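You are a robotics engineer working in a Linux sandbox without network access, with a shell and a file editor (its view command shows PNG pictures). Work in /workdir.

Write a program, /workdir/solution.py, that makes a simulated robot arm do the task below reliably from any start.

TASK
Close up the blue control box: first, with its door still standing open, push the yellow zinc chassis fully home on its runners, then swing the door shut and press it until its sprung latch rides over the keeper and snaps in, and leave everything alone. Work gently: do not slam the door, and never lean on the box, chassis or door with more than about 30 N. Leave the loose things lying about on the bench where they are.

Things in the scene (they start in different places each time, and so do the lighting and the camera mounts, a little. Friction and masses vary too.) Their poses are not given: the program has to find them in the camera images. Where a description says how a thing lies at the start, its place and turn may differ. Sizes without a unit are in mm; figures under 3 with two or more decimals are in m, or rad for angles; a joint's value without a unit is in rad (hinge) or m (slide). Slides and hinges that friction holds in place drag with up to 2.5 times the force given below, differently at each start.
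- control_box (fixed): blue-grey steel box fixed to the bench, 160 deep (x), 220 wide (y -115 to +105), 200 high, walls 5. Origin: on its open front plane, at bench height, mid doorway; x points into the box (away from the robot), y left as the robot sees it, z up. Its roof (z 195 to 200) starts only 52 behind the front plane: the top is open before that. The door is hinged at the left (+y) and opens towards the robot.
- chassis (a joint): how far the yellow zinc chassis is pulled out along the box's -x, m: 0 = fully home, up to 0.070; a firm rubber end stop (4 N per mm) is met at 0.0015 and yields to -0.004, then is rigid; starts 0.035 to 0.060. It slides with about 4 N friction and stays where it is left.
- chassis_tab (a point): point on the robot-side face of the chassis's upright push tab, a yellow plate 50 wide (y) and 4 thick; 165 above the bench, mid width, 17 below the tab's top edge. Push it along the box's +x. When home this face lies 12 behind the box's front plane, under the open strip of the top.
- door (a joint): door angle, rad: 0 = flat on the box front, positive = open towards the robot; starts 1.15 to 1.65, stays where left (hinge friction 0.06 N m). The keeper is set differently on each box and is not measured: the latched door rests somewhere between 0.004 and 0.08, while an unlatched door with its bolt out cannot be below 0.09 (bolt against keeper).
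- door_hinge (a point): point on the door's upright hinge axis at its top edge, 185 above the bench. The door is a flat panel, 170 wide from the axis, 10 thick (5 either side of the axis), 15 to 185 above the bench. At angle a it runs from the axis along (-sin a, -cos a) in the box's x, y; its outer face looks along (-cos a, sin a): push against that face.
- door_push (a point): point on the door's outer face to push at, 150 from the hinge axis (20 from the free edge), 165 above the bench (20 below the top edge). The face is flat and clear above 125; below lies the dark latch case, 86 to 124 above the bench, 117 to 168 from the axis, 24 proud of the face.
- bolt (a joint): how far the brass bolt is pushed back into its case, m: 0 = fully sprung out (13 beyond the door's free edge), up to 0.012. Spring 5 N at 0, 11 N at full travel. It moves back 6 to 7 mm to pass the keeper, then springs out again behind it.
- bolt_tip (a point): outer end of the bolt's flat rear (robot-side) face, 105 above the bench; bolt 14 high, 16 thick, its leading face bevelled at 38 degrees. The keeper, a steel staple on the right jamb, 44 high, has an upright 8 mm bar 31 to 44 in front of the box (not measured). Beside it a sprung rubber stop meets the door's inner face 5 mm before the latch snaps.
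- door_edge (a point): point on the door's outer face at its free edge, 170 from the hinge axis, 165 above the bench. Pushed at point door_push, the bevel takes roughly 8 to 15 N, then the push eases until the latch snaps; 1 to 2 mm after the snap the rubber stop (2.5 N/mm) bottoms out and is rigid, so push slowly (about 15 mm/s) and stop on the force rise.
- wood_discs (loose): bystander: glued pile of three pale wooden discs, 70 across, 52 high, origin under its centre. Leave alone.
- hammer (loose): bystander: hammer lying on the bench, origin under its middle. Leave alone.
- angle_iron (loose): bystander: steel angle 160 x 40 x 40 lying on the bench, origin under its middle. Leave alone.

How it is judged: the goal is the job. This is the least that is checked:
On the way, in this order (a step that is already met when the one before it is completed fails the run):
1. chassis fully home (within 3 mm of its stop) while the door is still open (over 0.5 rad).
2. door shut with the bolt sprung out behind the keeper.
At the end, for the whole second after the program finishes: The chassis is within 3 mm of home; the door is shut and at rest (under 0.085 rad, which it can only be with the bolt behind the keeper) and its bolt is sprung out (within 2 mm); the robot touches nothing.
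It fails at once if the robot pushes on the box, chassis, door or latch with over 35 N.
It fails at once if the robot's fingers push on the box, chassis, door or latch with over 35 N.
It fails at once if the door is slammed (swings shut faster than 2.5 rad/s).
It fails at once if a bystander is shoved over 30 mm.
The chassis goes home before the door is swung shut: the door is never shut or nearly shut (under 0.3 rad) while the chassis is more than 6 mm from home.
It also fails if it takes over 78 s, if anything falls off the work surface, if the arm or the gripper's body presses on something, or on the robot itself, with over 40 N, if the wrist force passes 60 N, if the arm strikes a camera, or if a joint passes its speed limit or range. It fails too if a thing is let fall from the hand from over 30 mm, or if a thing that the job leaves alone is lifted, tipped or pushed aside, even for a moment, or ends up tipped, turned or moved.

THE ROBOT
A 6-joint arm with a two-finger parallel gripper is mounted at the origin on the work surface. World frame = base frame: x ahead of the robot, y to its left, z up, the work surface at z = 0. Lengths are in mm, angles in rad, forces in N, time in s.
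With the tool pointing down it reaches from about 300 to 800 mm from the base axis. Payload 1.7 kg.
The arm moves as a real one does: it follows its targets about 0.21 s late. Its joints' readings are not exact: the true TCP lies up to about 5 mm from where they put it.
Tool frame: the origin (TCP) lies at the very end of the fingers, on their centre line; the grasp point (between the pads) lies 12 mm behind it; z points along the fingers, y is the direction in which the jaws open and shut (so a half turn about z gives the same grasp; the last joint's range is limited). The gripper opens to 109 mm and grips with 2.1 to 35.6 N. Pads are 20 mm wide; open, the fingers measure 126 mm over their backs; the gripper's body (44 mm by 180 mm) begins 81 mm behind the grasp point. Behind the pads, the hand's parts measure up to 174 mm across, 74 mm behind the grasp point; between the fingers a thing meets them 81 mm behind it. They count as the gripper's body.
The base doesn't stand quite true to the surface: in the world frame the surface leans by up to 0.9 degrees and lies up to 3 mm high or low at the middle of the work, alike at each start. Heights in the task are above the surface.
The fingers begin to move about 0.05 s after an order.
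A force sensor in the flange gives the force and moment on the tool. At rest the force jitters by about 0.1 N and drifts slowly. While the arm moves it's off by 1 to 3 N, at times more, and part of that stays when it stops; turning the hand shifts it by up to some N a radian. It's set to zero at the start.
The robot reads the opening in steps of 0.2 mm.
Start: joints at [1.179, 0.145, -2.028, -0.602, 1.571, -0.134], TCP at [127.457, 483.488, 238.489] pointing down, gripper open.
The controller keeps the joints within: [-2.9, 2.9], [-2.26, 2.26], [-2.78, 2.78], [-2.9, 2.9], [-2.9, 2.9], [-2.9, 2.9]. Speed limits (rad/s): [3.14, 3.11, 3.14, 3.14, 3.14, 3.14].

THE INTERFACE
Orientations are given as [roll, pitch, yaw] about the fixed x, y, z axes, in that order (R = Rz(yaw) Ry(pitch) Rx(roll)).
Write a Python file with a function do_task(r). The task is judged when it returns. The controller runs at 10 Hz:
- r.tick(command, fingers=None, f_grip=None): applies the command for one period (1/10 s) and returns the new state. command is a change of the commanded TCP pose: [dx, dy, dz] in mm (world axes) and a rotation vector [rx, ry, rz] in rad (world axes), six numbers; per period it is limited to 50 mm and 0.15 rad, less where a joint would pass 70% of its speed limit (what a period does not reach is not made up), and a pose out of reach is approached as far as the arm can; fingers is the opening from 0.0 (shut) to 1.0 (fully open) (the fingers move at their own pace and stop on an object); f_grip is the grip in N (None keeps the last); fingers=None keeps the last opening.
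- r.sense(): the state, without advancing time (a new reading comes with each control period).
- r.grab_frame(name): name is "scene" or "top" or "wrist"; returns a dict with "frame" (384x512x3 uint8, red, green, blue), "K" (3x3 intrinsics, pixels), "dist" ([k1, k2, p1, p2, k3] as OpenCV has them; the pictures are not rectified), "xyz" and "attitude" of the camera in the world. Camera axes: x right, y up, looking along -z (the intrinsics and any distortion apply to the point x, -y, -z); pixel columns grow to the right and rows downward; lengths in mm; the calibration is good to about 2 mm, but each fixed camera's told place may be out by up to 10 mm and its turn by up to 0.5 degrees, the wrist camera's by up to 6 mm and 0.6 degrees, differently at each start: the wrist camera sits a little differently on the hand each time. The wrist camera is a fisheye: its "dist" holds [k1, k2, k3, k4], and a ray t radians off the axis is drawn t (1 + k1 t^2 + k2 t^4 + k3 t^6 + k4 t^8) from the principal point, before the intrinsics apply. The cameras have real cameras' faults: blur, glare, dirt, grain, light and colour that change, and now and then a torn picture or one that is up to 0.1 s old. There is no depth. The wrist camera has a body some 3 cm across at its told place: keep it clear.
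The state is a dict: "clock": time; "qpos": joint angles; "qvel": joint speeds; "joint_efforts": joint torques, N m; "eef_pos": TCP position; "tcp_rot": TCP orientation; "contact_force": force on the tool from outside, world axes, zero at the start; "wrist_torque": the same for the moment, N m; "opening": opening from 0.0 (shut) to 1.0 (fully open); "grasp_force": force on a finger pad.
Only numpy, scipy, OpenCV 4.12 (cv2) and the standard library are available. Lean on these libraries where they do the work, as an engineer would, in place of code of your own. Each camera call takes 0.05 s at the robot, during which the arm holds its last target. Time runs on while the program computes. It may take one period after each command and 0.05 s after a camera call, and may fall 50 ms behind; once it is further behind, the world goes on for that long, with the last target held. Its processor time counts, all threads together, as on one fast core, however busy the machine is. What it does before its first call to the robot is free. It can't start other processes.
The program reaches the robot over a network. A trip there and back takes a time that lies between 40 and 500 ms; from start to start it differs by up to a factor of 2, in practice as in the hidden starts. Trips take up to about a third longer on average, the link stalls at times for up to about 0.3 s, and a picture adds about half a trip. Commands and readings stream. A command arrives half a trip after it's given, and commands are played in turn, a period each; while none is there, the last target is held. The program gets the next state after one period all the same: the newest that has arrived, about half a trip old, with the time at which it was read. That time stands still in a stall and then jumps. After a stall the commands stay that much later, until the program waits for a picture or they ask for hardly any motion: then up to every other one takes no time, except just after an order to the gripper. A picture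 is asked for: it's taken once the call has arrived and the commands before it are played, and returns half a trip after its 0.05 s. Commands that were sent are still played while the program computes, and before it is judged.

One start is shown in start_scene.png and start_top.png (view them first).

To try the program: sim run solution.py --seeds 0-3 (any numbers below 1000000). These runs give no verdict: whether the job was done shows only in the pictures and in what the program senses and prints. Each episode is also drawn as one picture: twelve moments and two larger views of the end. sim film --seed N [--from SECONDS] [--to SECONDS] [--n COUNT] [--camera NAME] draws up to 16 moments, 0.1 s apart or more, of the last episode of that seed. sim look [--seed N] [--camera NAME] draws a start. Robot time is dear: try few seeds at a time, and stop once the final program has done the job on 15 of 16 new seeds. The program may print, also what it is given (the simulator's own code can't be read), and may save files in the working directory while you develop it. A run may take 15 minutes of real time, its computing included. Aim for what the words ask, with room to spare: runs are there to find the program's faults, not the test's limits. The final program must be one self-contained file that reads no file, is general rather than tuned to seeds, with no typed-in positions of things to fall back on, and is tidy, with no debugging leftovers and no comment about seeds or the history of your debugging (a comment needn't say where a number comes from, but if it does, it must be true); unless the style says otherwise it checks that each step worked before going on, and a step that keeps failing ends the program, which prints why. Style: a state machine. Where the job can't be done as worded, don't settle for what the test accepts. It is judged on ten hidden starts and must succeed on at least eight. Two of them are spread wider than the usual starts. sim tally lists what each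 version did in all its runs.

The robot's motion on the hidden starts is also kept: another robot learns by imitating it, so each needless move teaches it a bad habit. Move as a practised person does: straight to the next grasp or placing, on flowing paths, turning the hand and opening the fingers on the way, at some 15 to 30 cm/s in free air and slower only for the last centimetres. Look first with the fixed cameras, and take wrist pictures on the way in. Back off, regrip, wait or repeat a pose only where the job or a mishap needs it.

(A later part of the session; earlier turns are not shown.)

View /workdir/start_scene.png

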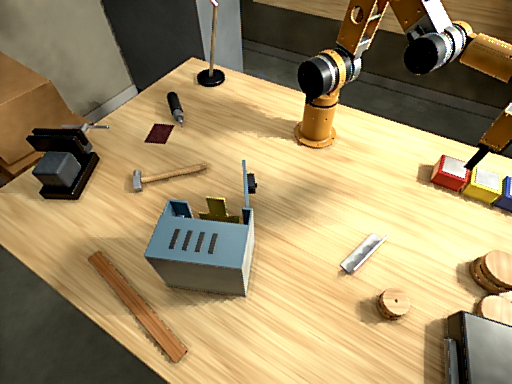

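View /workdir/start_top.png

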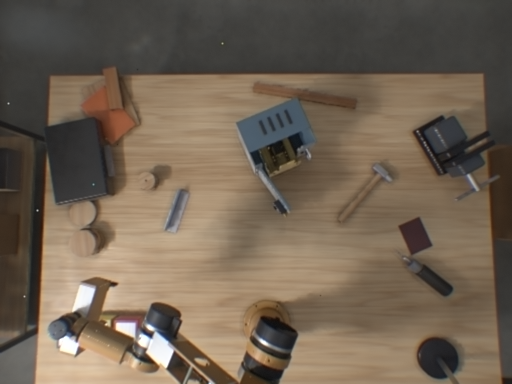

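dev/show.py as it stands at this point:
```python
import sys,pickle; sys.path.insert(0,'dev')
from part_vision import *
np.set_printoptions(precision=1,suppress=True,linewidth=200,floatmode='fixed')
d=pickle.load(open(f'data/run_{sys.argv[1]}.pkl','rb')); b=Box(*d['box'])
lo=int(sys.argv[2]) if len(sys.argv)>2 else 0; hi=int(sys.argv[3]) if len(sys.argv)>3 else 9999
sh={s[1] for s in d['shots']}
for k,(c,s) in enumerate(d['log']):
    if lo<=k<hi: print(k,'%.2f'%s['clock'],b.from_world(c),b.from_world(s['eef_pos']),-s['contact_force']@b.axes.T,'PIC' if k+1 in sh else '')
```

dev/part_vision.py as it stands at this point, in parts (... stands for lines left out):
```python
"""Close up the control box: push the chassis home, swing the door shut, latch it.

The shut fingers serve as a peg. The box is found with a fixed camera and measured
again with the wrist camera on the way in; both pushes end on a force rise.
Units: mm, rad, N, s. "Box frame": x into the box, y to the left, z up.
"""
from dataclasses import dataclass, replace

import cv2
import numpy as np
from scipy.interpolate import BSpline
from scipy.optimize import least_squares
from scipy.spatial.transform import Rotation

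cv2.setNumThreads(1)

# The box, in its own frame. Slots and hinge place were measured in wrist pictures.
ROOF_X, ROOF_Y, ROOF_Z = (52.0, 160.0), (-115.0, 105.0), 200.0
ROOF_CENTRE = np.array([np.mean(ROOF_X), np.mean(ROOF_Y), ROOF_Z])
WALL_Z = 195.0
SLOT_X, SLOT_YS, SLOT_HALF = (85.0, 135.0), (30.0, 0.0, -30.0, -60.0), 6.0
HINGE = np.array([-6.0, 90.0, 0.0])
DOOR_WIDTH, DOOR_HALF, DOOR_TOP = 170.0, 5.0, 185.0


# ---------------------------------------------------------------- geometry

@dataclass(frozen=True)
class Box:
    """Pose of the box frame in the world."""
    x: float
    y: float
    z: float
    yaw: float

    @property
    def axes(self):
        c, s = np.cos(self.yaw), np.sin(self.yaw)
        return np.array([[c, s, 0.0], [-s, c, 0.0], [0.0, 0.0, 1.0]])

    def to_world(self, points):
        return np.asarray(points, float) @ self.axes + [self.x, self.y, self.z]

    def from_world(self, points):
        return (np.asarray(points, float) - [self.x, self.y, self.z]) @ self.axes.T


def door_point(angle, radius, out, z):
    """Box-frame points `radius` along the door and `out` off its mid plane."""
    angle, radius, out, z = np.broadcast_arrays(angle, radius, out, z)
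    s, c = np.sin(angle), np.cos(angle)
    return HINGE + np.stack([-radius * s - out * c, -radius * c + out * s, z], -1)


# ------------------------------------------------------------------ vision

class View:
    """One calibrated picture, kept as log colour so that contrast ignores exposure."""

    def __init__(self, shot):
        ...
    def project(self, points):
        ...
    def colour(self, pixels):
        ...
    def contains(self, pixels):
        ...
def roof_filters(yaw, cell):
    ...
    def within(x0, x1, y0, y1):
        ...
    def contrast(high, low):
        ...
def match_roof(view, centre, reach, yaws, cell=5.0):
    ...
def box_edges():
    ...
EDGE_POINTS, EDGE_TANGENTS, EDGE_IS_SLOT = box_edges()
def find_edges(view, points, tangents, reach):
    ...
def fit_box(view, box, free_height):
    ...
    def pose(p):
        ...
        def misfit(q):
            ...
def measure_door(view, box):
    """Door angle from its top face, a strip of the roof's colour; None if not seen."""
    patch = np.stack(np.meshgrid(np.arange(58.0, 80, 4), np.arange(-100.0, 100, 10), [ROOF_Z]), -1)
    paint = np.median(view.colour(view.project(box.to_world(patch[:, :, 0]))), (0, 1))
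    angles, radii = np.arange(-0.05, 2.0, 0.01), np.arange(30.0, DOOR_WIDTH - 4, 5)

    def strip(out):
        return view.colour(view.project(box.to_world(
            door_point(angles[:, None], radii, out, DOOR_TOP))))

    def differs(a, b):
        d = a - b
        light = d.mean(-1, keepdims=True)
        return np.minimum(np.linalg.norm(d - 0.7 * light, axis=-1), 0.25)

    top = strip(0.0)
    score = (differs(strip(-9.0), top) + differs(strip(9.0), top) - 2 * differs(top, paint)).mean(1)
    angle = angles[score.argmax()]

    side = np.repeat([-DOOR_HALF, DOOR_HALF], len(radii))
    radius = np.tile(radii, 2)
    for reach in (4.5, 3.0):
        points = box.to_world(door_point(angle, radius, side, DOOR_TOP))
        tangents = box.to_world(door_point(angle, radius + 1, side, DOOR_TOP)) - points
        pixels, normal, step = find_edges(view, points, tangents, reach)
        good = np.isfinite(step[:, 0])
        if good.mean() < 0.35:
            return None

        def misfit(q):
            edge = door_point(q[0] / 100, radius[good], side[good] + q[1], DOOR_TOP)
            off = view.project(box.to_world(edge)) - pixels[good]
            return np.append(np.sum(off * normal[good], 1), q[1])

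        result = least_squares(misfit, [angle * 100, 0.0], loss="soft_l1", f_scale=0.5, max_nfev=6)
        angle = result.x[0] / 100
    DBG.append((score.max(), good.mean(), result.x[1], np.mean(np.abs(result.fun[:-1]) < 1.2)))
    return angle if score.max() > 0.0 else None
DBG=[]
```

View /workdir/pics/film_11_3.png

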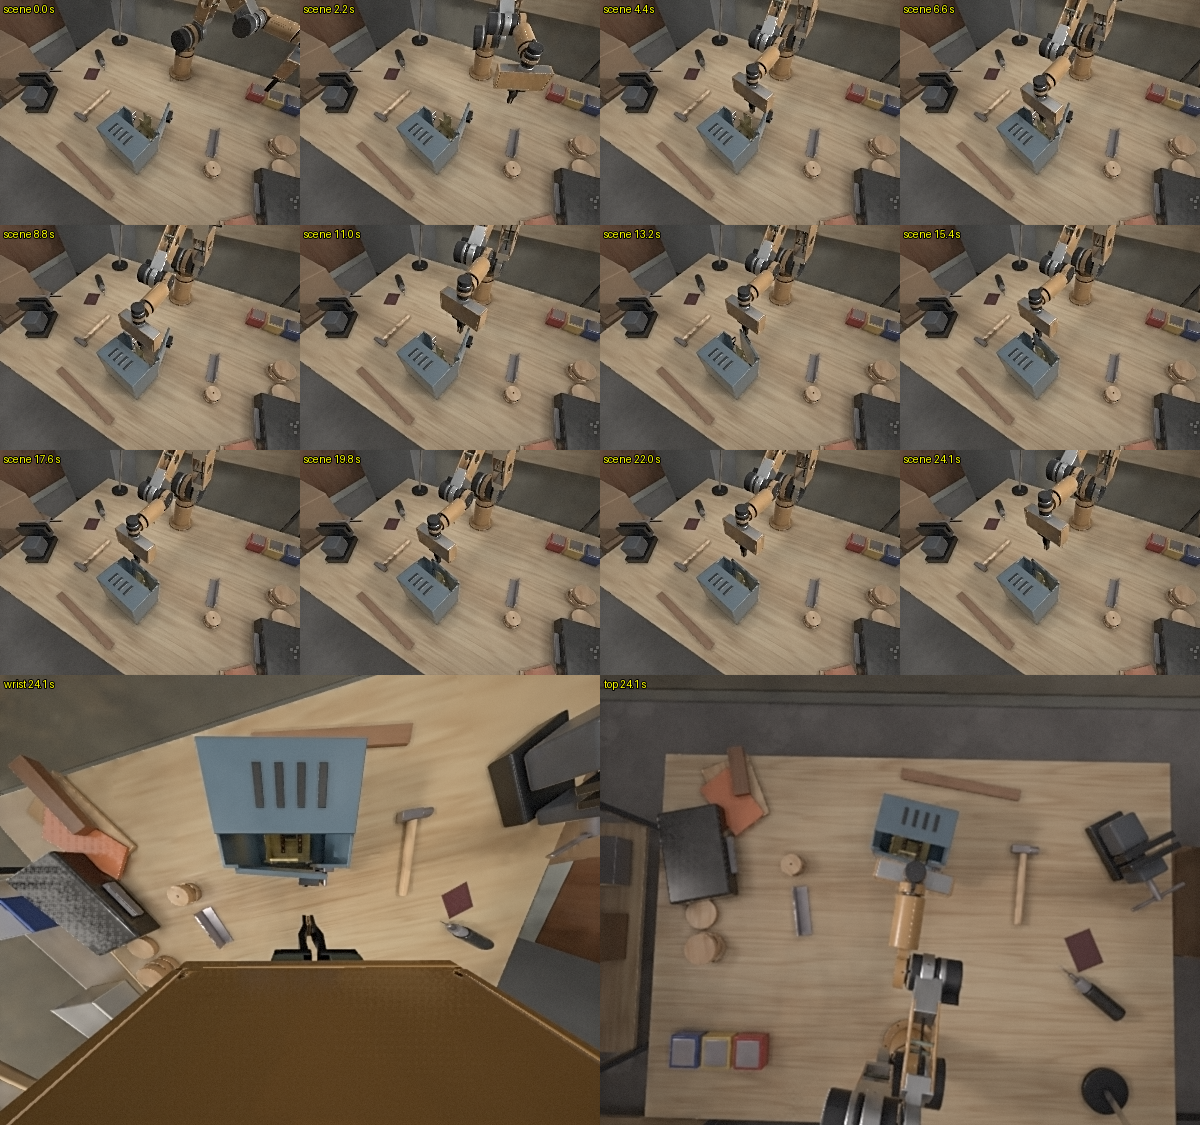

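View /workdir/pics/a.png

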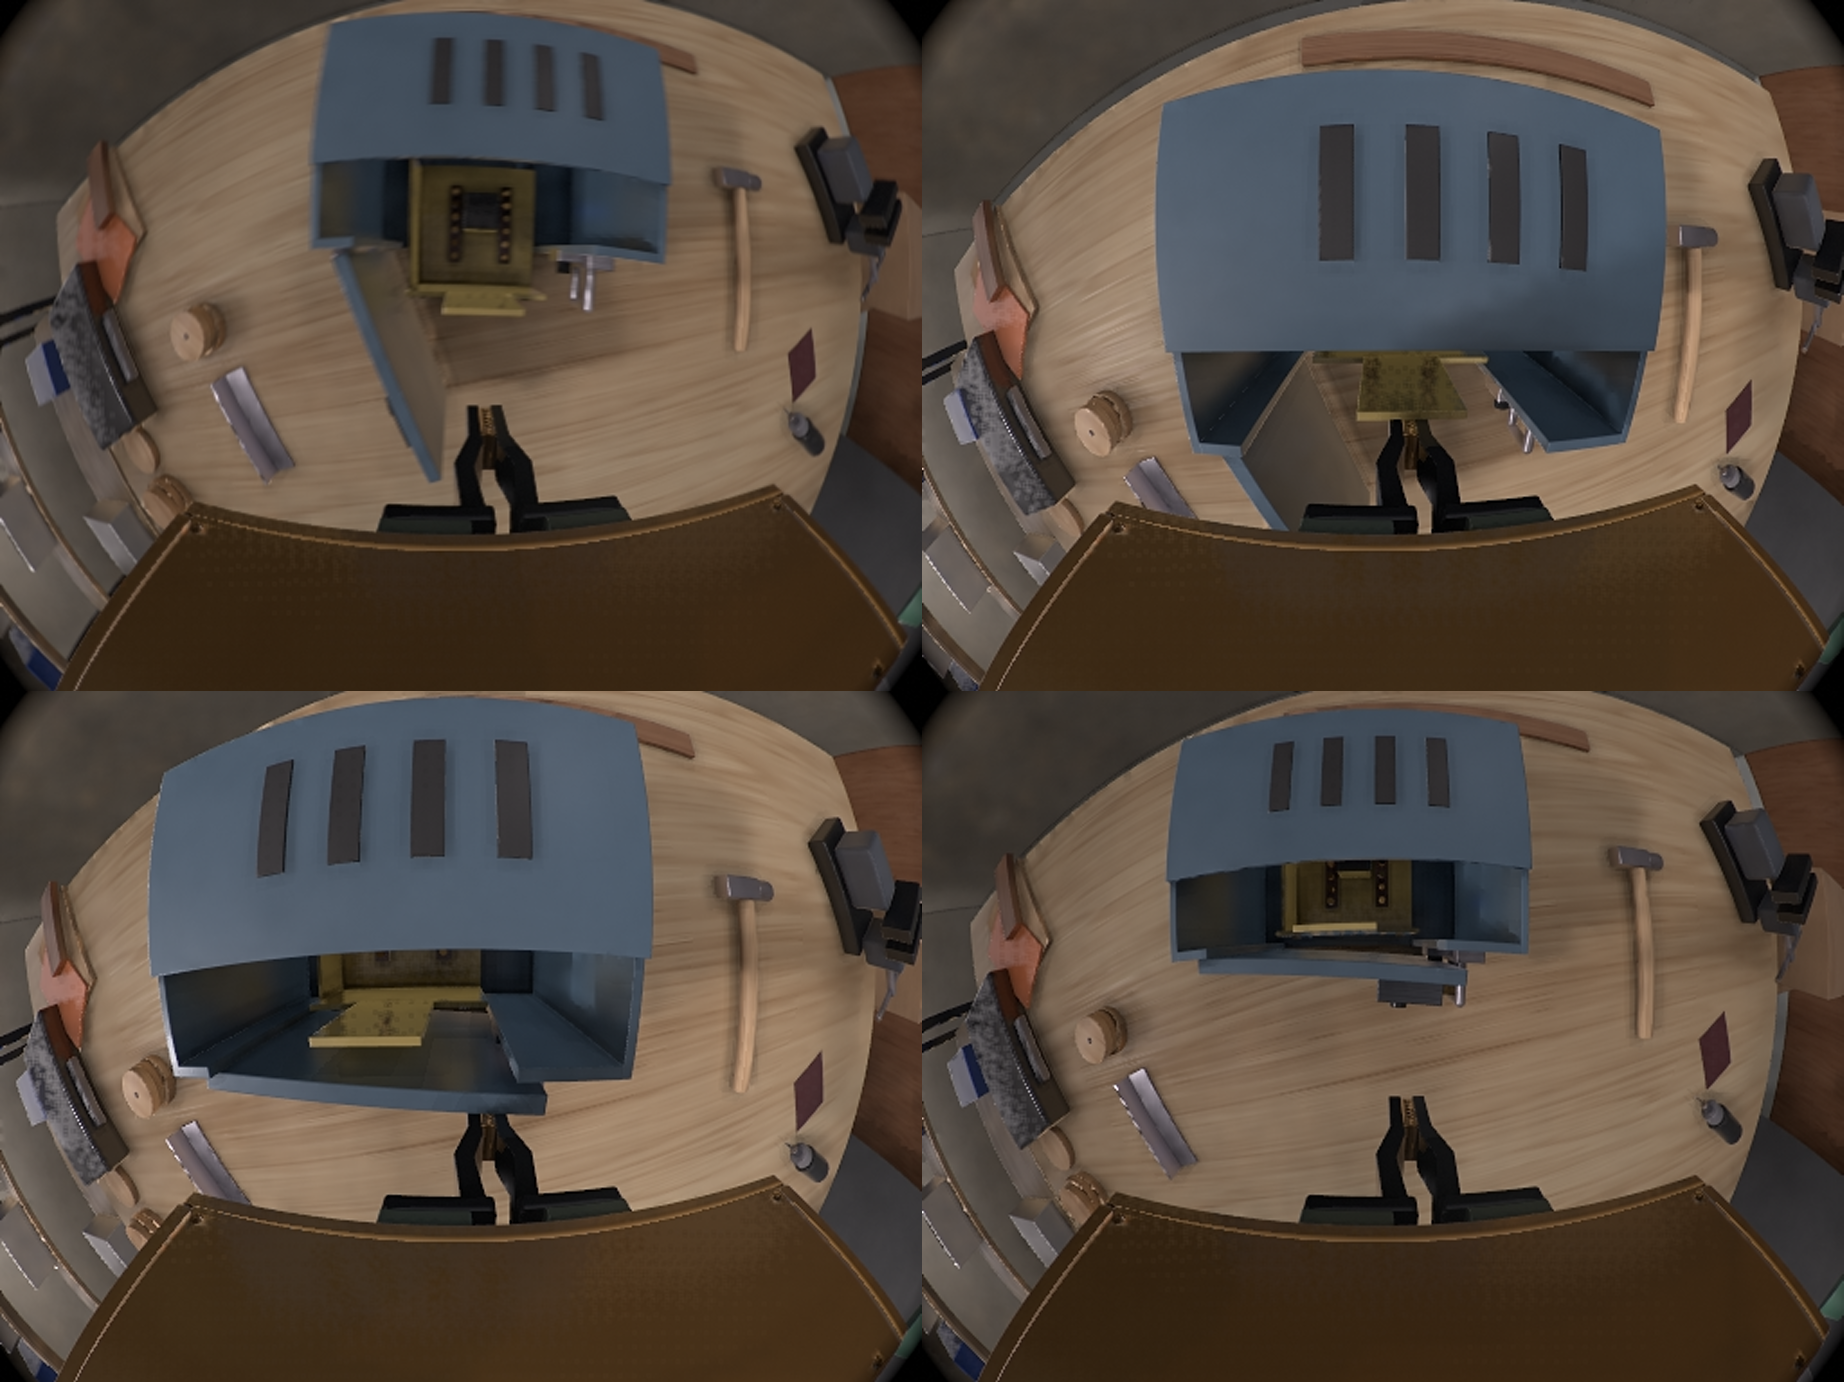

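```bash
cd /workdir; python3 - <<'E'
s=open('dev/part_vision.py').read()
s=s.replace('''    DBG.append((score.max(), good.mean(), result.x[1], np.mean(np.abs(result.fun[:-1]) < 1.2)))
    return angle if score.max() > 0.0 else None
DBG=[]
''','''    return angle
''')
s=s.replace('''    angle = angles[score.argmax()]
''','''    if score.max() < 0.15:
        return None
    angle = angles[score.argmax()]
''')
s=s.replace("from dataclasses import dataclass, replace\n","from collections import deque\nfrom dataclasses import dataclass\nfrom enum import Enum, auto\n")
s=s.replace('''DOOR_WIDTH, DOOR_HALF, DOOR_TOP = 170.0, 5.0, 185.0
''','''DOOR_WIDTH, DOOR_HALF, DOOR_TOP = 170.0, 5.0, 185.0
TAB_AT_STOP = 10.5        # x of the tab's face as the chassis meets its rubber stop
CHASSIS_RUBBER = 4.0      # N/mm
LATCHED_ANGLE = 0.085     # a latched door rests below this

# The arm.
PERIOD = 0.1
PEG_HALF = 10.0           # half the width of the pads
ACCELERATION = 500.0
ARM_STIFFNESS = 15.0      # N/mm against a rigid stop
FEEDBACK_TICKS = 4        # periods before a command shows in the force reading

# Where the fingertips go, in the box frame.
PUSH_Z, CLEAR_Z = 163.0, 230.0
PUSH_RADIUS = 144.0       # the peg's outer corner then bears about 150 from the hinge
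VIEWPOINTS = np.array([[-88.0, 0.0, CLEAR_Z], [-70.0, 35.0, 260.0], [-70.0, -35.0, 260.0]])
INSPECTION_POINT = np.array([-70.0, -45.0, 215.0])
LATCH_AHEAD = 0.18        # door angle at which the bolt is still clear of the keeper

# Forces.
BUMP_FORCE = 14.0         # in free air: something is in the way
FORCE_CEILING = 25.0      # no push may be on course for more than this
STOP_RISE = 4.0           # rise over the sliding force that marks the chassis's stop
TOUCH_FORCE = 3.5
SNAPPED_FORCE = 16.5      # past the bevel, only the door's stop resists this much
LATCH_STROKE = 8.5        # from the bolt's first touch the door gives at least this far

MIN_FIT = 0.55            # share of the box's edges that must agree with a picture
MAX_TRIES = 3
TIME_LIMIT = 70.0
''')
open('dev/part_vision.py','w').write(s)
E
cat > dev/part_motion.py <<'E'


# ------------------------------------------------------------------ motion

class StepFailed(Exception):
    """A step did not have the effect it should."""


class Arm:
    """The robot with its commanded pose, fingers shut."""

    def __init__(self, robot):
        self.robot = robot
        self.state = robot.sense()
        self.target = np.array(self.state["eef_pos"], float)
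        self.attitude = Rotation.from_euler("xyz", self.state["tcp_rot"])
        self.forces = deque([self.force], maxlen=7)
        self.fresh = True

    @property
    def position(self):
        return np.asarray(self.state["eef_pos"], float)

    @property
    def force(self):
        """The force that the tool exerts."""
        return -np.asarray(self.state["contact_force"], float)

    def step(self, move, turn=(0.0, 0.0, 0.0)):
        before = self.state["clock"]
        self.state = self.robot.tick(np.r_[move, turn], fingers=0.0)
        self.target = self.target + move
        self.attitude = Rotation.from_rotvec(turn) * self.attitude
        self.fresh = self.state["clock"] - before > PERIOD / 2
        self.forces.append(self.force)

    def glide(self, corners, speed, start=0.0, end=0.0, yaw=None, guarded=True):
        """Follow a smooth curve that cuts `corners` and ends on the last of them.

        `start` and `end` are the speeds at its ends; the hand turns to `yaw` on the way.
        """
        corners = np.vstack([self.target, corners])
        degree = min(2, len(corners) - 1)
        knots = np.r_[[0] * degree, np.linspace(0, 1, len(corners) - degree + 1), [1] * degree]
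        path = BSpline(knots, corners, degree)(np.linspace(0, 1, 200))
        run = np.r_[0, np.cumsum(np.linalg.norm(np.diff(path, axis=0), axis=1) + 1e-9)]
        pace = np.sqrt(np.minimum(start**2 + 2 * ACCELERATION * run,
                                  end**2 + 2 * ACCELERATION * (run[-1] - run)).clip(1, speed**2))
        times = np.r_[0, np.cumsum(2 * np.diff(run) / (pace[1:] + pace[:-1]))]
        ticks = np.linspace(0, times[-1], max(round(times[-1] / PERIOD), 1) + 1)
        moves = np.diff([np.interp(ticks, times, axis) for axis in path.T]).T
        shares = np.diff(np.interp(ticks, times, run)) / run[-1]
        turn = np.zeros(3)
        if yaw is not None:
            turn = (Rotation.from_euler("xyz", [np.pi, 0, yaw]) * self.attitude.inv()).as_rotvec()
        for k, (move, share) in enumerate(zip(moves, shares)):
            self.step(move, turn * share)
            watching = guarded or k > FEEDBACK_TICKS + 3
            if watching and np.linalg.norm(self.force) > BUMP_FORCE:
                raise StepFailed("the hand met something on its way")


class Push:
    """A straight, level push that gives way to the friction forces across it."""

    RELIEF = 0.015  # mm per period and N

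    def __init__(self, arm, direction):
        self.arm, self.direction = arm, direction
        self.zero = np.median(arm.forces, axis=0)
        self.in_flight = deque([0.0] * FEEDBACK_TICKS, maxlen=FEEDBACK_TICKS)

    @property
    def load(self):
        return self.arm.force - self.zero

    @property
    def force(self):
        return self.load @ self.direction

    @property
    def reached(self):
        return self.arm.position @ self.direction

    @property
    def commanded(self):
        return self.arm.target @ self.direction

    def safe_step(self, stiffness):
        """Longest step that stays under the ceiling should a stop of this stiffness be here."""
        room = (FORCE_CEILING - np.linalg.norm(self.load)) / stiffness
        return min(room / FEEDBACK_TICKS, room - sum(list(self.in_flight)[1:]))

    def advance(self, distance):
        """Push on for one period; while the link stalls, stand until readings come again."""
        across = self.load - self.force * self.direction
        distance = max(distance, 0.0)
        self.in_flight.append(distance)
        self.arm.step(distance * self.direction - self.RELIEF * across)
        while not self.arm.fresh:
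            self.arm.step(np.zeros(3))

    def release(self):
        """Take the load off at once, with the motion still in flight."""
        self.arm.step(-(sum(self.in_flight) + 1.5) * self.direction)


# ----------------------------------------------------------- state machine

class State(Enum):
    FIND_BOX = auto()
    SURVEY = auto()
    PUSH_CHASSIS = auto()
    SWING_DOOR = auto()
    PRESS_LATCH = auto()
    INSPECT = auto()
    RECOVER = auto()
    DONE = auto()


class Job:
    """Each state's method does its step, checks it, and returns the next state."""

    def __init__(self, robot):
        self.robot = robot
        self.arm = Arm(robot)
        self.box = None
        self.door = None          # door angle as last seen
        self.reach_error = 0.0    # how much deeper than seen the box proved to be by touch
        self.chassis_home = False
        self.pressed_angle = None
        self.failures = dict.fromkeys(State, 0)

    def run(self):
        steps = {State.FIND_BOX: self.find_box, State.SURVEY: self.survey,
                 State.PUSH_CHASSIS: self.push_chassis, State.SWING_DOOR: self.swing_door,
                 State.PRESS_LATCH: self.press_latch, State.INSPECT: self.inspect,
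                 State.RECOVER: self.recover}
        state = State.FIND_BOX
        while state is not State.DONE:
            if self.arm.state["clock"] > TIME_LIMIT:
                print(f"Giving up before {state.name}: out of time.")
                return
            try:
                state = steps[state]()
            except StepFailed as reason:
                self.failures[state] += 1
                print(f"{state.name} failed: {reason}.")
                if self.failures[state] >= MAX_TRIES:
                    if self.box is not None and state is not State.RECOVER:
                        self.recover()
                    print(f"Giving up: {state.name} failed {MAX_TRIES} times.")
                    return
                state = State.FIND_BOX if self.box is None else State.RECOVER
        print(f"Done: chassis home, door latched at {self.door:.3f} rad.")

    def place(self, points):
        """World places for box-frame points, corrected by what touch has shown."""
        return self.box.to_world(np.asarray(points) + [self.reach_error, 0, 0])

    def peg_on_door(self, angle, gap=0.0, z=PUSH_Z):
        return self.place(door_point(angle, PUSH_RADIUS, DOOR_HALF + PEG_HALF + gap, z))

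    def wrist_look(self):
        """Take a wrist picture; update the box pose and return the view if the box fits it."""
        view = View(self.robot.grab_frame("wrist"))
        guess = match_roof(view, self.box.to_world(ROOF_CENTRE)[:2], (35, 35), [self.box.yaw])
        box, fit = fit_box(view, guess, free_height=True)
        print('  wrist', np.round([box.x, box.y, box.z, box.yaw], 3), round(fit, 2))  # DEV
        if fit < MIN_FIT:
            return None
        self.box = box
        return view

    def see_door(self):
        """Measure box and door with the wrist camera; a spoilt picture is taken again."""
        for _ in range(2):
            view = self.wrist_look()
            self.door = measure_door(view, self.box) if view else None
            print('  door', self.door)  # DEV
            if self.door is not None:
                return
        raise StepFailed("the wrist camera cannot make out the box and its door")

    def find_box(self):
        for camera in ("top", "scene"):
            view = View(self.robot.grab_frame(camera))
            guess = match_roof(view, (600, 0), (330, 420), np.arange(-1.2, 1.21, 0.08))
            box, fit = fit_box(view, guess, free_height=False)
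            print('  ', camera, np.round([box.x, box.y, box.z, box.yaw], 3), round(fit, 2))  # DEV
            if fit >= MIN_FIT:
                self.box = box
                return State.SURVEY
        raise StepFailed("neither fixed camera shows the box")

    def survey(self):
        """Fly in over the doorway and measure the box and the door from close by."""
        viewpoint = self.place(VIEWPOINTS[self.failures[State.SURVEY]])
        crest = viewpoint + 0.1 * (self.arm.target - viewpoint) + [0, 0, 45]
        self.arm.glide([crest, viewpoint], 280, end=70, yaw=self.box.yaw)
        self.see_door()
        if self.chassis_home:
            return State.SWING_DOOR
        if self.door < 0.8:
            raise StepFailed("the door is not open far enough to reach the chassis")
        return State.PUSH_CHASSIS

    def push_chassis(self):
        """Drop in front of the tab and slide the chassis in until its rubber stop is felt."""
        arm = self.arm
        arm.glide(self.place([[-88, 0, PUSH_Z], [-66, 0, PUSH_Z]]), 160, start=70, end=60,
                  yaw=self.box.yaw)
        push = Push(arm, self.box.axes[0])

        def stop_as_seen():
            return self.place([TAB_AT_STOP - PEG_HALF, 0, PUSH_Z]) @ push.direction

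        while (left := stop_as_seen() - 8.0 - push.commanded) > 0.5:
            push.advance(min(6.0, 0.6 * left + 1.0, left))
            if push.force > FORCE_CEILING - 7:
                push.release()
                raise StepFailed("the chassis jams on its runners")
        self.wrist_look()

        drag = [push.force]
        while push.reached < stop_as_seen() + 14.0:
            push.advance(min(0.9, push.safe_step(CHASSIS_RUBBER * 0.75)))
            drag.append(push.force)
            sliding = np.median(drag[:-2][-8:] or drag[:1])
            rise = push.force - sliding
            if rise > STOP_RISE or np.linalg.norm(push.load) > FORCE_CEILING - 3:
                error = push.reached - rise / CHASSIS_RUBBER - stop_as_seen()
                print('  chassis', round(sliding, 1), round(rise, 1), round(error, 1))  # DEV
                push.release()
                if abs(error) > 10.0:
                    raise StepFailed(f"the chassis stopped {error:+.0f} mm from home")
                self.reach_error += error
                self.chassis_home = True
                return State.SWING_DOOR
        push.release()
        raise StepFailed("the chassis's stop was not felt")

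    def swing_door(self):
        """Arch over the door, come down outside it and sweep it to just short of the keeper."""
        arm = self.arm
        x, y, z = self.box.from_world(arm.target)
        way_out = self.place([[x - 22, y, z], [x - 45, y, CLEAR_Z]]) if z < DOOR_TOP else []
        landing = max(self.door, LATCH_AHEAD)
        arm.glide([*way_out, self.peg_on_door(landing, 26, CLEAR_Z + 5),
                   self.peg_on_door(landing, 26), self.peg_on_door(landing, 10)],
                  220, start=50, end=70, guarded=False)
        arm.glide([self.peg_on_door(max(landing - 0.04, LATCH_AHEAD))], 70, start=70, end=70)
        if landing - 0.04 > LATCH_AHEAD:
            arm.glide(self.peg_on_door(np.linspace(landing - 0.04, LATCH_AHEAD, 12)[1:]), 150,
                      start=70, end=15)
        return State.PRESS_LATCH

    def press_latch(self):
        """Ride the bolt over the keeper, then creep on until the door's stop is felt."""
        shut = self.peg_on_door(0.0)
        stroke = self.peg_on_door(0.04) - self.peg_on_door(0.14)
        push = Push(self.arm, stroke / np.linalg.norm(stroke))
        clear, touched = push.reached, False
        deadline = self.arm.state["clock"] + 15.0
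        while self.arm.state["clock"] < deadline and push.reached < shut @ push.direction + 8.0:
            touched = touched or push.force > TOUCH_FORCE
            if not touched:
                clear = push.reached
            past_bevel = push.reached > clear + LATCH_STROKE - 1.0
            if past_bevel and push.force > SNAPPED_FORCE:
                along, across, _ = self.box.from_world(self.arm.position) - HINGE
                depth = -(along - self.reach_error) - PEG_HALF - DOOR_HALF
                self.pressed_angle = np.arctan2(depth, PEG_HALF - across)
                print('  latch', round(push.reached - clear, 1), round(push.force, 1), round(self.pressed_angle, 3))  # DEV
                push.release()
                return State.INSPECT
            if np.linalg.norm(push.load) > FORCE_CEILING + 1:
                push.release()
                raise StepFailed("the door jams short of latching")
            yielding = min(1.5, clear + LATCH_STROKE - push.commanded)
            push.advance(max(yielding, push.safe_step(ARM_STIFFNESS)))
        push.release()
        raise StepFailed("the door's stop was not felt")

    def inspect(self):
        """Draw the hand away and see that the door has stayed shut."""
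        x, y, z = self.box.from_world(self.arm.target)
        self.arm.glide(self.box.to_world([[x - 25, y, z], INSPECTION_POINT]), 160, start=40,
                       guarded=False)
        self.see_door()
        if self.door > LATCHED_ANGLE or self.door - self.pressed_angle > 0.03:
            raise StepFailed(f"the door sprang back to {self.door:.3f} rad")
        return State.DONE

    def recover(self):
        """Shed any load and lift the fingers clear of the box."""
        arm = self.arm
        load = arm.force * [1, 1, 0]
        away = -5.0 * load / max(np.linalg.norm(load), TOUCH_FORCE)
        corner = arm.position + away
        height = max(corner[2] + 5.0, self.box.z + CLEAR_Z)
        arm.glide([corner, [*corner[:2], height]], 150, start=100, guarded=False)
        return State.SURVEY


def do_task(r):
    Job(r).run()
E
cat > dev/build.sh <<'E'
cd /workdir; cat dev/part_vision.py dev/part_motion.py dev/harness.py > dev/try.py
cat dev/part_vision.py dev/part_motion.py | grep -v '# DEV' > solution.py
E
sh dev/build.sh; sim run dev/try.py --seeds 3; python3 dev/show.py 1 22
```

```text
seed 3: ran (15.29 s, 0.06 s of it while the program computed)
  peaks (forces smoothed over 0.04 s; joint_speed as a share of its limit): {'wrist_N': 19.39, 'joint_speed': 0.22}
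  printed:
       top [ 5.8361e+02  1.7369e+01  4.0000e-03 -2.2100e-01] 0.84
      wrist [ 5.82529e+02  2.40180e+01  6.55000e-01 -2.17000e-01] 0.59
      door 1.2466491327921625
      wrist [ 5.79916e+02  2.77530e+01  6.65600e+00 -2.20000e-01] 0.97
      chassis 5.5 4.1 0.8
      latch 10.5 16.8 0.059
      wrist [ 5.8018e+02  2.8185e+01  6.5260e+00 -2.2200e-01] 0.93
      door 0.0698210494465965
    Done: chassis home, door latched at 0.070 rad.
    saved run 1
seed 3 drawn, picture: /workdir/pics/film_12_3.png
1 run
22 2.50 [-99.6   3.5 233.7] [-177.8   61.7  247.1] [-0.2  2.5  0.4] 
23 2.62 [-88.8  -4.9 228.5] [-150.4   40.7  244.5] [-2.3  1.0  2.6] 
24 2.73 [-82.3  -9.9 223.5] [-130.3   25.0  241.2] [-1.6  1.0  0.3] PIC
25 3.08 [-82.5  -9.1 214.4] [-87.9  -7.2 225.9] [0.9 1.9 1.1] 
26 3.17 [-82.3  -7.8 200.6] [-85.1  -8.4 224.8] [0.1 1.0 0.5] 
27 3.27 [-81.0  -6.4 185.2] [-82.7  -8.4 224.5] [-0.1  1.7  0.3] 
28 3.38 [-77.5  -5.1 170.2] [-79.8  -7.9 220.5] [-0.2  2.0 -0.5] 
29 3.48 [-70.4  -4.1 159.6] [-79.5  -7.9 209.2] [-0.3  1.1 -0.8] 
30 3.58 [-62.8  -3.9 157.1] [-77.9  -7.6 194.3] [ 0.9  1.7 -0.2] 
31 3.67 [-56.8  -3.8 157.1] [-75.2  -6.9 181.3] [0.3 1.7 0.2] 
32 3.77 [-50.8  -3.8 157.1] [-71.5  -6.1 168.6] [-1.0  1.7 -0.5] 
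33 3.88 [-44.8  -3.8 157.2] [-67.7  -5.5 160.0] [0.3 1.6 1.0] 
34 3.99 [-38.8  -3.8 157.1] [-59.2  -4.2 158.8] [-0.6  2.1  0.2] 
35 4.09 [-32.8  -3.7 157.1] [-51.7  -2.9 159.9] [ 0.2  1.7 -0.3] 
36 4.18 [-26.8  -3.7 157.2] [-46.1  -2.7 160.1] [ 6.3  6.1 -3.6] 
37 4.28 [-20.8  -3.7 157.2] [-40.5  -2.6 160.1] [ 6.6  6.4 -5.1] 
38 4.39 [-14.8  -3.8 157.3] [-34.3  -2.6 160.2] [ 7.3  6.9 -5.2] 
39 4.48 [ -8.8  -3.8 157.4] [-28.9  -2.6 160.2] [ 7.1  5.9 -5.6] 
40 4.58 [ -5.1  -3.9 157.5] [-22.9  -2.5 160.3] [ 6.9  5.8 -5.7] 
41 4.67 [ -4.3  -4.0 157.6] [-17.5  -2.5 160.4] [ 7.0  5.4 -5.1] PIC
42 5.03 [ -4.3  -4.0 157.6] [ -3.9  -2.4 160.5] [ 5.6  4.1 -3.6] 
43 5.14 [ -3.4  -4.1 157.7] [ -3.3  -2.4 160.5] [ 5.5  4.1 -3.8] 
44 5.23 [ -2.5  -4.1 157.8] [ -3.2  -2.4 160.5] [ 5.6  3.9 -3.3] 
45 5.33 [ -1.6  -4.1 157.8] [ -3.0  -2.4 160.5] [ 5.4  3.7 -3.2] 
46 5.42 [ -0.7  -4.1 157.9] [ -2.5  -2.4 160.5] [ 5.8  3.4 -3.2] 
47 5.53 [  0.2  -4.2 157.9] [ -1.9  -2.4 160.5] [ 5.5  3.4 -2.9] 
48 5.63 [  1.1  -4.2 158.0] [ -1.0  -2.4 160.5] [ 5.4  3.3 -3.0] 
49 5.72 [  2.0  -4.2 158.0] [ -0.2  -2.4 160.6] [ 5.4  3.3 -3.6] 
50 5.83 [  2.9  -4.2 158.1] [  0.6  -2.4 160.6] [ 5.3  2.7 -2.9] 
51 5.92 [  3.8  -4.3 158.1] [  1.4  -2.4 160.6] [ 7.3  2.7 -3.2] 
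52 6.03 [  4.7  -4.3 158.2] [  2.2  -2.4 160.5] [ 9.5  3.2 -5.2] 
53 6.13 [ -0.4  -4.3 158.2] [  2.9  -2.4 160.6] [12.0  3.3 -6.9] 
54 6.24 [ -7.7  -4.3 159.3] [  3.7  -2.4 160.6] [15.0  3.8 -9.0] 
55 6.32 [-18.1  -4.3 166.0] [  3.9  -2.4 160.6] [14.8  3.8 -9.0] 
56 6.44 [-27.7  -4.3 180.4] [  2.6  -2.6 159.9] [-1.1  1.5  0.1] 
57 6.54 [-35.6  -4.0 200.4] [ -4.6  -3.5 158.6] [-0.5  1.5  1.2] 
58 6.61 [-48.4   2.0 216.8] [-10.2  -4.3 161.6] [-1.2  1.1  0.5] 
59 6.72 [-64.9  12.8 226.2] [-18.7  -5.2 175.7] [-1.2  0.8  1.6] 
60 6.84 [-82.2  25.4 230.8] [-28.6  -4.2 194.6] [-0.5  1.5  2.4] 
61 6.93 [-99.6  38.7 232.6] [-38.4  -0.2 209.9] [-1.6  2.1  0.6] 
62 7.03 [-116.8   52.2  232.4] [-52.4   8.0 222.5] [-1.5  2.8  0.5] 
63 7.14 [-133.8   65.6  229.0] [-70.0  20.0 230.7] [-2.1  1.4  2.0] 
64 7.22 [-148.9   77.4  218.8] [-84.1  30.5 234.0] [-1.8  1.5  0.8] 
65 7.32 [-155.1   82.2  199.0] [-100.1   42.6  235.1] [-0.3  2.4 -0.2] 
66 7.43 [-154.6   80.7  179.7] [-121.4   57.5  231.4] [-1.1  1.6  0.9] 
67 7.53 [-152.7   75.1  166.7] [-135.7   69.4  224.6] [-2.8  1.5  0.6] 
68 7.62 [-150.0   67.1  163.1] [-144.3   76.7  214.3] [-0.5  0.7 -0.1] 
69 7.74 [-147.7   59.5  163.1] [-149.2   78.9  194.8] [ 0.0  2.0 -0.0] 
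70 7.84 [-145.4   52.0  163.1] [-151.0   77.0  179.5] [0.4 2.9 0.3] 
71 7.94 [-142.5   43.4  163.1] [-150.2   71.5  171.2] [ 0.3  0.9 -0.1] 
72 8.04 [-137.7   30.9  163.1] [-147.9   64.2  168.1] [-0.1  1.3  0.2] 
73 8.13 [-131.2   18.0  163.1] [-145.6   57.0  166.9] [0.1 2.3 0.3] 
74 8.23 [-123.5    5.8  163.1] [-142.9   48.7  165.8] [ 1.5 -1.5 -2.2] 
75 8.34 [-114.6   -5.5  163.1] [-138.4   36.9  165.0] [-0.7 -0.3 -1.0] 
76 8.43 [-104.6  -15.9  163.1] [-133.6   25.7  164.8] [-1.2 -0.5 -1.2] 
77 8.52 [-93.6 -25.2 163.1] [-129.4   15.1  163.6] [-1.7 -1.1 -0.8] 
78 8.62 [-81.7 -33.4 163.1] [-120.3    2.6  163.5] [ 0.8 -0.4  1.9] 
79 8.74 [-69.1 -40.4 163.1] [-108.5   -9.8  163.9] [ 0.5 -1.4  1.4] 
80 8.84 [-57.2 -45.5 163.1] [-97.8 -19.5 164.1] [ 1.4 -1.2  0.7] 
81 8.93 [-49.4 -48.3 163.1] [-87.4 -27.5 164.2] [-0.4 -0.2  0.3] 
82 9.04 [-45.8 -49.6 163.1] [-74.4 -35.7 164.1] [ 0.7 -2.0  0.5] 
83 9.12 [-45.4 -49.6 163.1] [-64.9 -40.8 163.9] [0.0 0.4 0.4] 
84 9.22 [-45.0 -49.7 163.1] [-56.3 -45.0 163.6] [ 0.9 -0.0 -0.2] 
85 9.34 [-44.6 -49.8 163.1] [-49.3 -47.9 163.5] [1.1 0.9 0.3] 
86 9.43 [-43.2 -50.1 163.1] [-47.1 -48.7 163.6] [1.0 0.7 0.8] 
87 9.53 [-41.7 -50.4 163.1] [-46.1 -49.0 163.8] [0.9 1.1 0.8] 
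88 9.64 [-40.2 -50.7 163.1] [-45.1 -49.3 164.0] [1.2 0.9 1.4] 
89 9.74 [-38.8 -51.0 163.1] [-43.8 -49.6 164.1] [0.6 1.4 1.1] 
90 9.83 [-37.3 -51.3 163.1] [-42.4 -49.8 164.1] [0.9 1.2 1.2] 
91 9.93 [-35.8 -51.7 163.1] [-41.0 -50.1 164.1] [0.4 0.8 0.7] 
92 10.03 [-34.4 -52.0 163.1] [-39.5 -50.4 164.1] [ 2.5 -0.1  0.2] 
93 10.12 [-32.9 -52.3 163.1] [-38.6 -50.5 163.9] [ 9.9 -0.1 -5.5] 
94 10.24 [-31.4 -52.6 163.2] [-37.1 -50.8 163.9] [10.3  0.2 -6.3] 
95 10.32 [-31.3 -52.6 163.3] [-35.8 -50.9 164.0] [ 7.1 -0.1 -2.8] 
96 10.42 [-31.3 -52.7 163.3] [-34.2 -51.2 164.0] [ 7.1 -1.2 -2.9] 
97 10.54 [-31.3 -52.7 163.4] [-32.8 -51.4 164.0] [10.3 -1.7 -6.5] 
98 10.62 [-31.1 -52.7 163.5] [-32.4 -51.4 164.0] [10.7 -1.7 -5.5] 
99 10.73 [-30.9 -52.8 163.6] [-32.1 -51.4 164.0] [10.2 -2.1 -5.1] 
100 10.84 [-30.7 -52.8 163.7] [-32.1 -51.4 164.0] [10.1 -2.3 -4.7] 
101 10.94 [-30.5 -52.9 163.7] [-32.0 -51.5 164.0] [ 9.9 -2.1 -4.9] 
102 11.03 [-30.2 -52.9 163.8] [-31.8 -51.5 164.1] [10.3 -2.5 -4.7] 
103 11.08 [-30.0 -53.0 163.9] [-31.8 -51.5 164.1] [10.1 -2.5 -4.3] 
104 11.24 [-30.0 -53.0 163.9] [-31.5 -51.5 164.1] [10.3 -2.7 -4.2] 
105 11.34 [-29.8 -53.0 164.0] [-31.4 -51.5 164.1] [10.1 -2.5 -3.9] 
106 11.42 [-29.6 -53.1 164.0] [-31.3 -51.5 164.1] [10.0 -2.6 -3.8] 
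107 11.52 [-29.3 -53.1 164.1] [-31.2 -51.5 164.1] [10.0 -2.9 -3.4] 
108 11.62 [-29.1 -53.2 164.2] [-31.1 -51.5 164.1] [10.1 -3.1 -3.1] 
109 11.73 [-28.9 -53.2 164.2] [-30.9 -51.6 164.1] [ 9.7 -3.0 -2.9] 
110 11.83 [-28.6 -53.2 164.3] [-30.8 -51.6 164.1] [ 9.8 -2.9 -2.6] 
111 11.94 [-28.4 -53.3 164.3] [-30.5 -51.6 164.1] [ 9.7 -3.2 -2.5] 
112 12.03 [-28.1 -53.3 164.4] [-30.4 -51.6 164.1] [ 8.9 -3.2 -1.8] 
113 12.13 [-27.9 -53.3 164.4] [-30.1 -51.7 164.1] [ 7.2 -3.6 -0.7] 
114 12.22 [-27.6 -53.4 164.4] [-29.6 -51.9 164.2] [ 6.8 -1.0  0.6] 
115 12.32 [-27.3 -53.4 164.4] [-29.6 -52.0 164.2] [ 9.0 -2.6 -2.2] 
116 12.44 [-27.1 -53.5 164.4] [-29.5 -52.0 164.2] [11.6 -2.3 -3.9] 
117 12.52 [-27.0 -53.5 164.5] [-29.5 -52.0 164.1] [13.8 -2.1 -5.3] 
118 12.62 [-26.9 -53.5 164.6] [-29.4 -52.0 164.1] [16.3 -1.5 -7.0] 
119 12.73 [-26.8 -53.6 164.7] [-29.2 -52.0 164.1] [16.9 -1.3 -7.3] 
120 12.84 [-26.7 -53.7 164.8] [-29.1 -52.0 164.1] [17.4 -1.2 -7.6] 
121 12.92 [-28.6 -53.3 164.8] [-29.1 -52.0 164.1] [17.2 -1.1 -7.5] 
122 12.99 [-34.8 -53.2 165.6] [-29.1 -52.0 164.1] [17.5 -1.8 -7.2] 
123 13.13 [-44.6 -52.4 170.6] [-29.0 -52.0 164.2] [17.4 -2.5 -7.1] 
124 13.22 [-54.7 -50.7 181.7] [-29.0 -52.0 164.1] [17.5 -2.7 -7.2] 
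125 13.33 [-62.2 -48.7 195.1] [-30.0 -52.3 164.1] [-0.4  2.7 -0.4] 
126 13.43 [-66.9 -47.0 206.0] [-35.6 -52.8 165.3] [-1.4  1.9  0.8] 
127 13.52 [-69.3 -46.0 212.8] [-41.5 -53.2 171.3] [-0.8  2.4  1.9] 
128 13.62 [-70.1 -45.6 215.1] [-49.5 -52.6 182.0] [-0.5  2.9  2.1] PIC
```

```bash
cd /workdir; cat > dev/t4.py <<'E'
import sys,pickle; sys.path.insert(0,'dev')
from part_vision import *
out=[]
for i in sys.argv[1:]:
    d=pickle.load(open(f'data/run_{i}.pkl','rb')); sh=d['shots'][-1][2]; v=View(sh)
    b,q=fit_box(v,Box(*d['box']),True); b,q=fit_box(v,b,True); a=measure_door(v,b); print(i,b.from_world(v.place).round(),q,a)
    S=4
    X,Y=np.meshgrid(np.arange(-60,40,1/S),np.arange(115,-125,-1/S))
    uv=v.project(b.to_world(np.stack([X,Y,X*0+185],-1))).astype(np.float32)
    im=cv2.remap(sh['frame'],uv,None,cv2.INTER_CUBIC)[:,:,::-1].copy()
    im=cv2.convertScaleAbs(im,alpha=130/im.mean())
    for o in (-5,5):
        for p in door_point(a,np.arange(0,171,10.),o,185): cv2.circle(im,(int((p[0]+60)*S),int((115-p[1])*S)),1,(0,0,255),-1)
    for y in (-25,0,25):
        for x in (12,16):
            cv2.circle(im,(int((x+60)*S),int((115-y)*S)),1,(255,0,255),-1)
    out.append(im)
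cv2.imwrite('pics/a.png',np.hstack(out))
E
python3 dev/t4.py 0 1
```

View /workdir/pics/a.png

```text
0 [  3. -29. 395.] 0.94375 0.0623640770148524
1 [ 19. -37. 369.] 0.93125 0.06967637419238817
```

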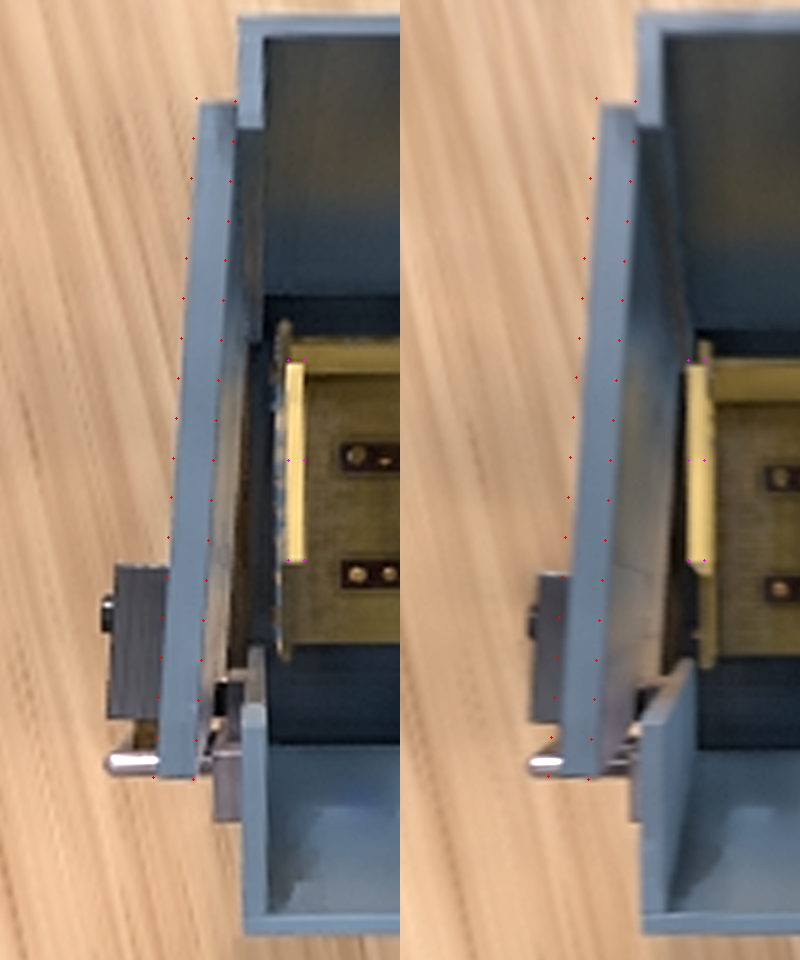

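```bash
cd /workdir; python3 - <<'E'
def sub(s,a,b):
    assert s.count(a)==1,a
    return s.replace(a,b)
s=open('dev/part_vision.py').read()
s=sub(s,"HINGE = np.array([-6.0,","HINGE = np.array([-5.0,")
s=sub(s,"1), q[1])\n","1), 3.0 * q[1])\n")
s=sub(s,"ACCELERATION = 500.0","ACCELERATION = 400.0")
open('dev/part_vision.py','w').write(s)
s=open('dev/part_motion.py').read()
s=sub(s,"280, end=70, yaw","280, yaw")
s=sub(s,"yaw=None, guarded=True):","yaw=None, leaving=False):")
s=sub(s,"the hand turns to `yaw` on the way.\n","the hand turns to `yaw` on the way.\n        When `leaving` a contact, the first readings still show it and count as no bump.\n")
s=sub(s,"watching = guarded or k > FEEDBACK_TICKS + 3","watching = not leaving or k > 2 * FEEDBACK_TICKS")
s=s.replace("guarded=False","leaving=True")
s=sub(s,'''        arm.glide([*way_out, self.peg_on_door(landing, 26, CLEAR_Z + 5),
                   self.peg_on_door(landing, 26), self.peg_on_door(landing, 10)],
                  220, start=50, end=70, leaving=True)
        arm.glide([self.peg_on_door(max(landing - 0.04, LATCH_AHEAD))], 70, start=70, end=70)
        if landing - 0.04 > LATCH_AHEAD:
            arm.glide(self.peg_on_door(np.linspace(landing - 0.04, LATCH_AHEAD, 12)[1:]), 150,
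                      start=70, end=15)
''','''        arm.glide([*way_out, self.peg_on_door(landing, 28, CLEAR_Z + 5),
                   self.peg_on_door(landing, 28), self.peg_on_door(landing, 8)],
                  220, start=50, end=60, leaving=True)
        arm.glide(self.peg_on_door(np.linspace(landing, LATCH_AHEAD, 12)), 150, start=60, end=15)
''')
s=sub(s,'''        clear, touched = push.reached, False
''','''        begin = clear = push.commanded
        touched = False
''')
s=sub(s,'''            touched = touched or push.force > TOUCH_FORCE
            if not touched:
                clear = push.reached
''','''            if push.reached > begin and not touched:
                touched = push.force > TOUCH_FORCE
                clear = clear if touched else push.reached
''')
s=sub(s,'''            if rise > STOP_RISE or np''','''            ramping = rise > STOP_RISE and drag[-2] - sliding > STOP_RISE / 4
            if ramping or np''')
open('dev/part_motion.py','w').write(s)
E
sh dev/build.sh; python3 dev/t4.py 0 1; sim run dev/try.py --seeds 4-7
```

```text
0 [  3. -29. 395.] 0.94375 0.06480575940094671
1 [ 19. -37. 369.] 0.93125 0.06883660350546031
seed 4: ran (17.14 s, 0.06 s of it while the program computed)
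  peaks (forces smoothed over 0.04 s; joint_speed as a share of its limit): {'wrist_N': 20.92, 'joint_speed': 0.2}
  printed:
       top [ 6.27916e+02  1.21133e+02 -1.00000e-03 -1.73000e-01] 0.92
      wrist [ 6.35358e+02  1.24187e+02 -1.74500e+00 -1.57000e-01] 0.82
      door 1.4250545304345765
      wrist [ 6.33595e+02  1.24586e+02  5.62000e-01 -1.53000e-01] 0.99
      chassis 10.0 5.1 0.4
      latch 13.6 16.6 0.029
      wrist [ 6.33825e+02  1.25429e+02  2.91000e-01 -1.56000e-01] 0.97
      door 0.030426724921033155
    Done: chassis home, door latched at 0.030 rad.
    saved run 5
seed 5: ran (16.05 s, 0.06 s of it while the program computed)
  peaks (forces smoothed over 0.04 s; joint_speed as a share of its limit): {'wrist_N': 24.08, 'joint_speed': 0.22}
  printed:
       top [ 5.07449e+02  1.12740e+02 -2.00000e-03 -3.92000e-01] 0.87
      wrist [ 5.1210e+02  1.1241e+02 -1.0240e+00 -3.9500e-01] 0.85
      door 1.6452429238652457
      wrist [ 5.10085e+02  1.13540e+02  1.62100e+00 -3.87000e-01] 0.99
      chassis 9.8 6.4 -2.6
      latch 10.5 16.9 0.068
      wrist [ 5.11498e+02  1.13905e+02  8.58000e-01 -3.92000e-01] 0.94
      door 0.07202199821361019
    Done: chassis home, door latched at 0.072 rad.
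    saved run 2
seed 6: ran (17.87 s, 0.06 s of it while the program computed)
  peaks (forces smoothed over 0.04 s; joint_speed as a share of its limit): {'wrist_N': 19.62, 'joint_speed': 0.22}
  printed:
       top [ 5.95822e+02 -2.55400e+00  1.00000e-03 -1.60000e-01] 0.76
      wrist [ 5.97931e+02  1.90200e+00  6.78700e+00 -1.70000e-01] 0.83
      door 1.2140708073079125
      wrist [ 5.97569e+02  2.43500e+00  8.37200e+00 -1.66000e-01] 0.98
      chassis 8.8 5.2 1.4
      latch 13.6 16.8 0.002
      wrist [ 5.97403e+02  3.35200e+00  8.22400e+00 -1.71000e-01] 0.97
      door 0.0039294964738666276
    Done: chassis home, door latched at 0.004 rad.
    saved run 4
seed 7: ran (16.17 s, 0.07 s of it while the program computed)
  peaks (forces smoothed over 0.04 s; joint_speed as a share of its limit): {'wrist_N': 23.46, 'joint_speed': 0.19}
  printed:
       top [6.04775e+02 1.79330e+02 1.00000e-03 1.31000e-01] 0.88
      wrist [6.05145e+02 1.84968e+02 3.99800e+00 1.33000e-01] 0.86
      door 1.393177596272901
      wrist [6.05006e+02 1.85622e+02 5.64900e+00 1.37000e-01] 0.96
      chassis 10.7 5.8 0.2
      latch 12.3 16.7 0.055
      wrist [6.03454e+02 1.86007e+02 5.79200e+00 1.35000e-01] 0.94
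      door 0.05592163361617666
    Done: chassis home, door latched at 0.056 rad.
    saved run 3
seed 4 drawn, picture: /workdir/pics/film_16_4.png
seed 5 drawn, picture: /workdir/pics/film_16_5.png
seed 6 drawn, picture: /workdir/pics/film_16_6.png
seed 7 drawn, picture: /workdir/pics/film_16_7.png
4 run
```

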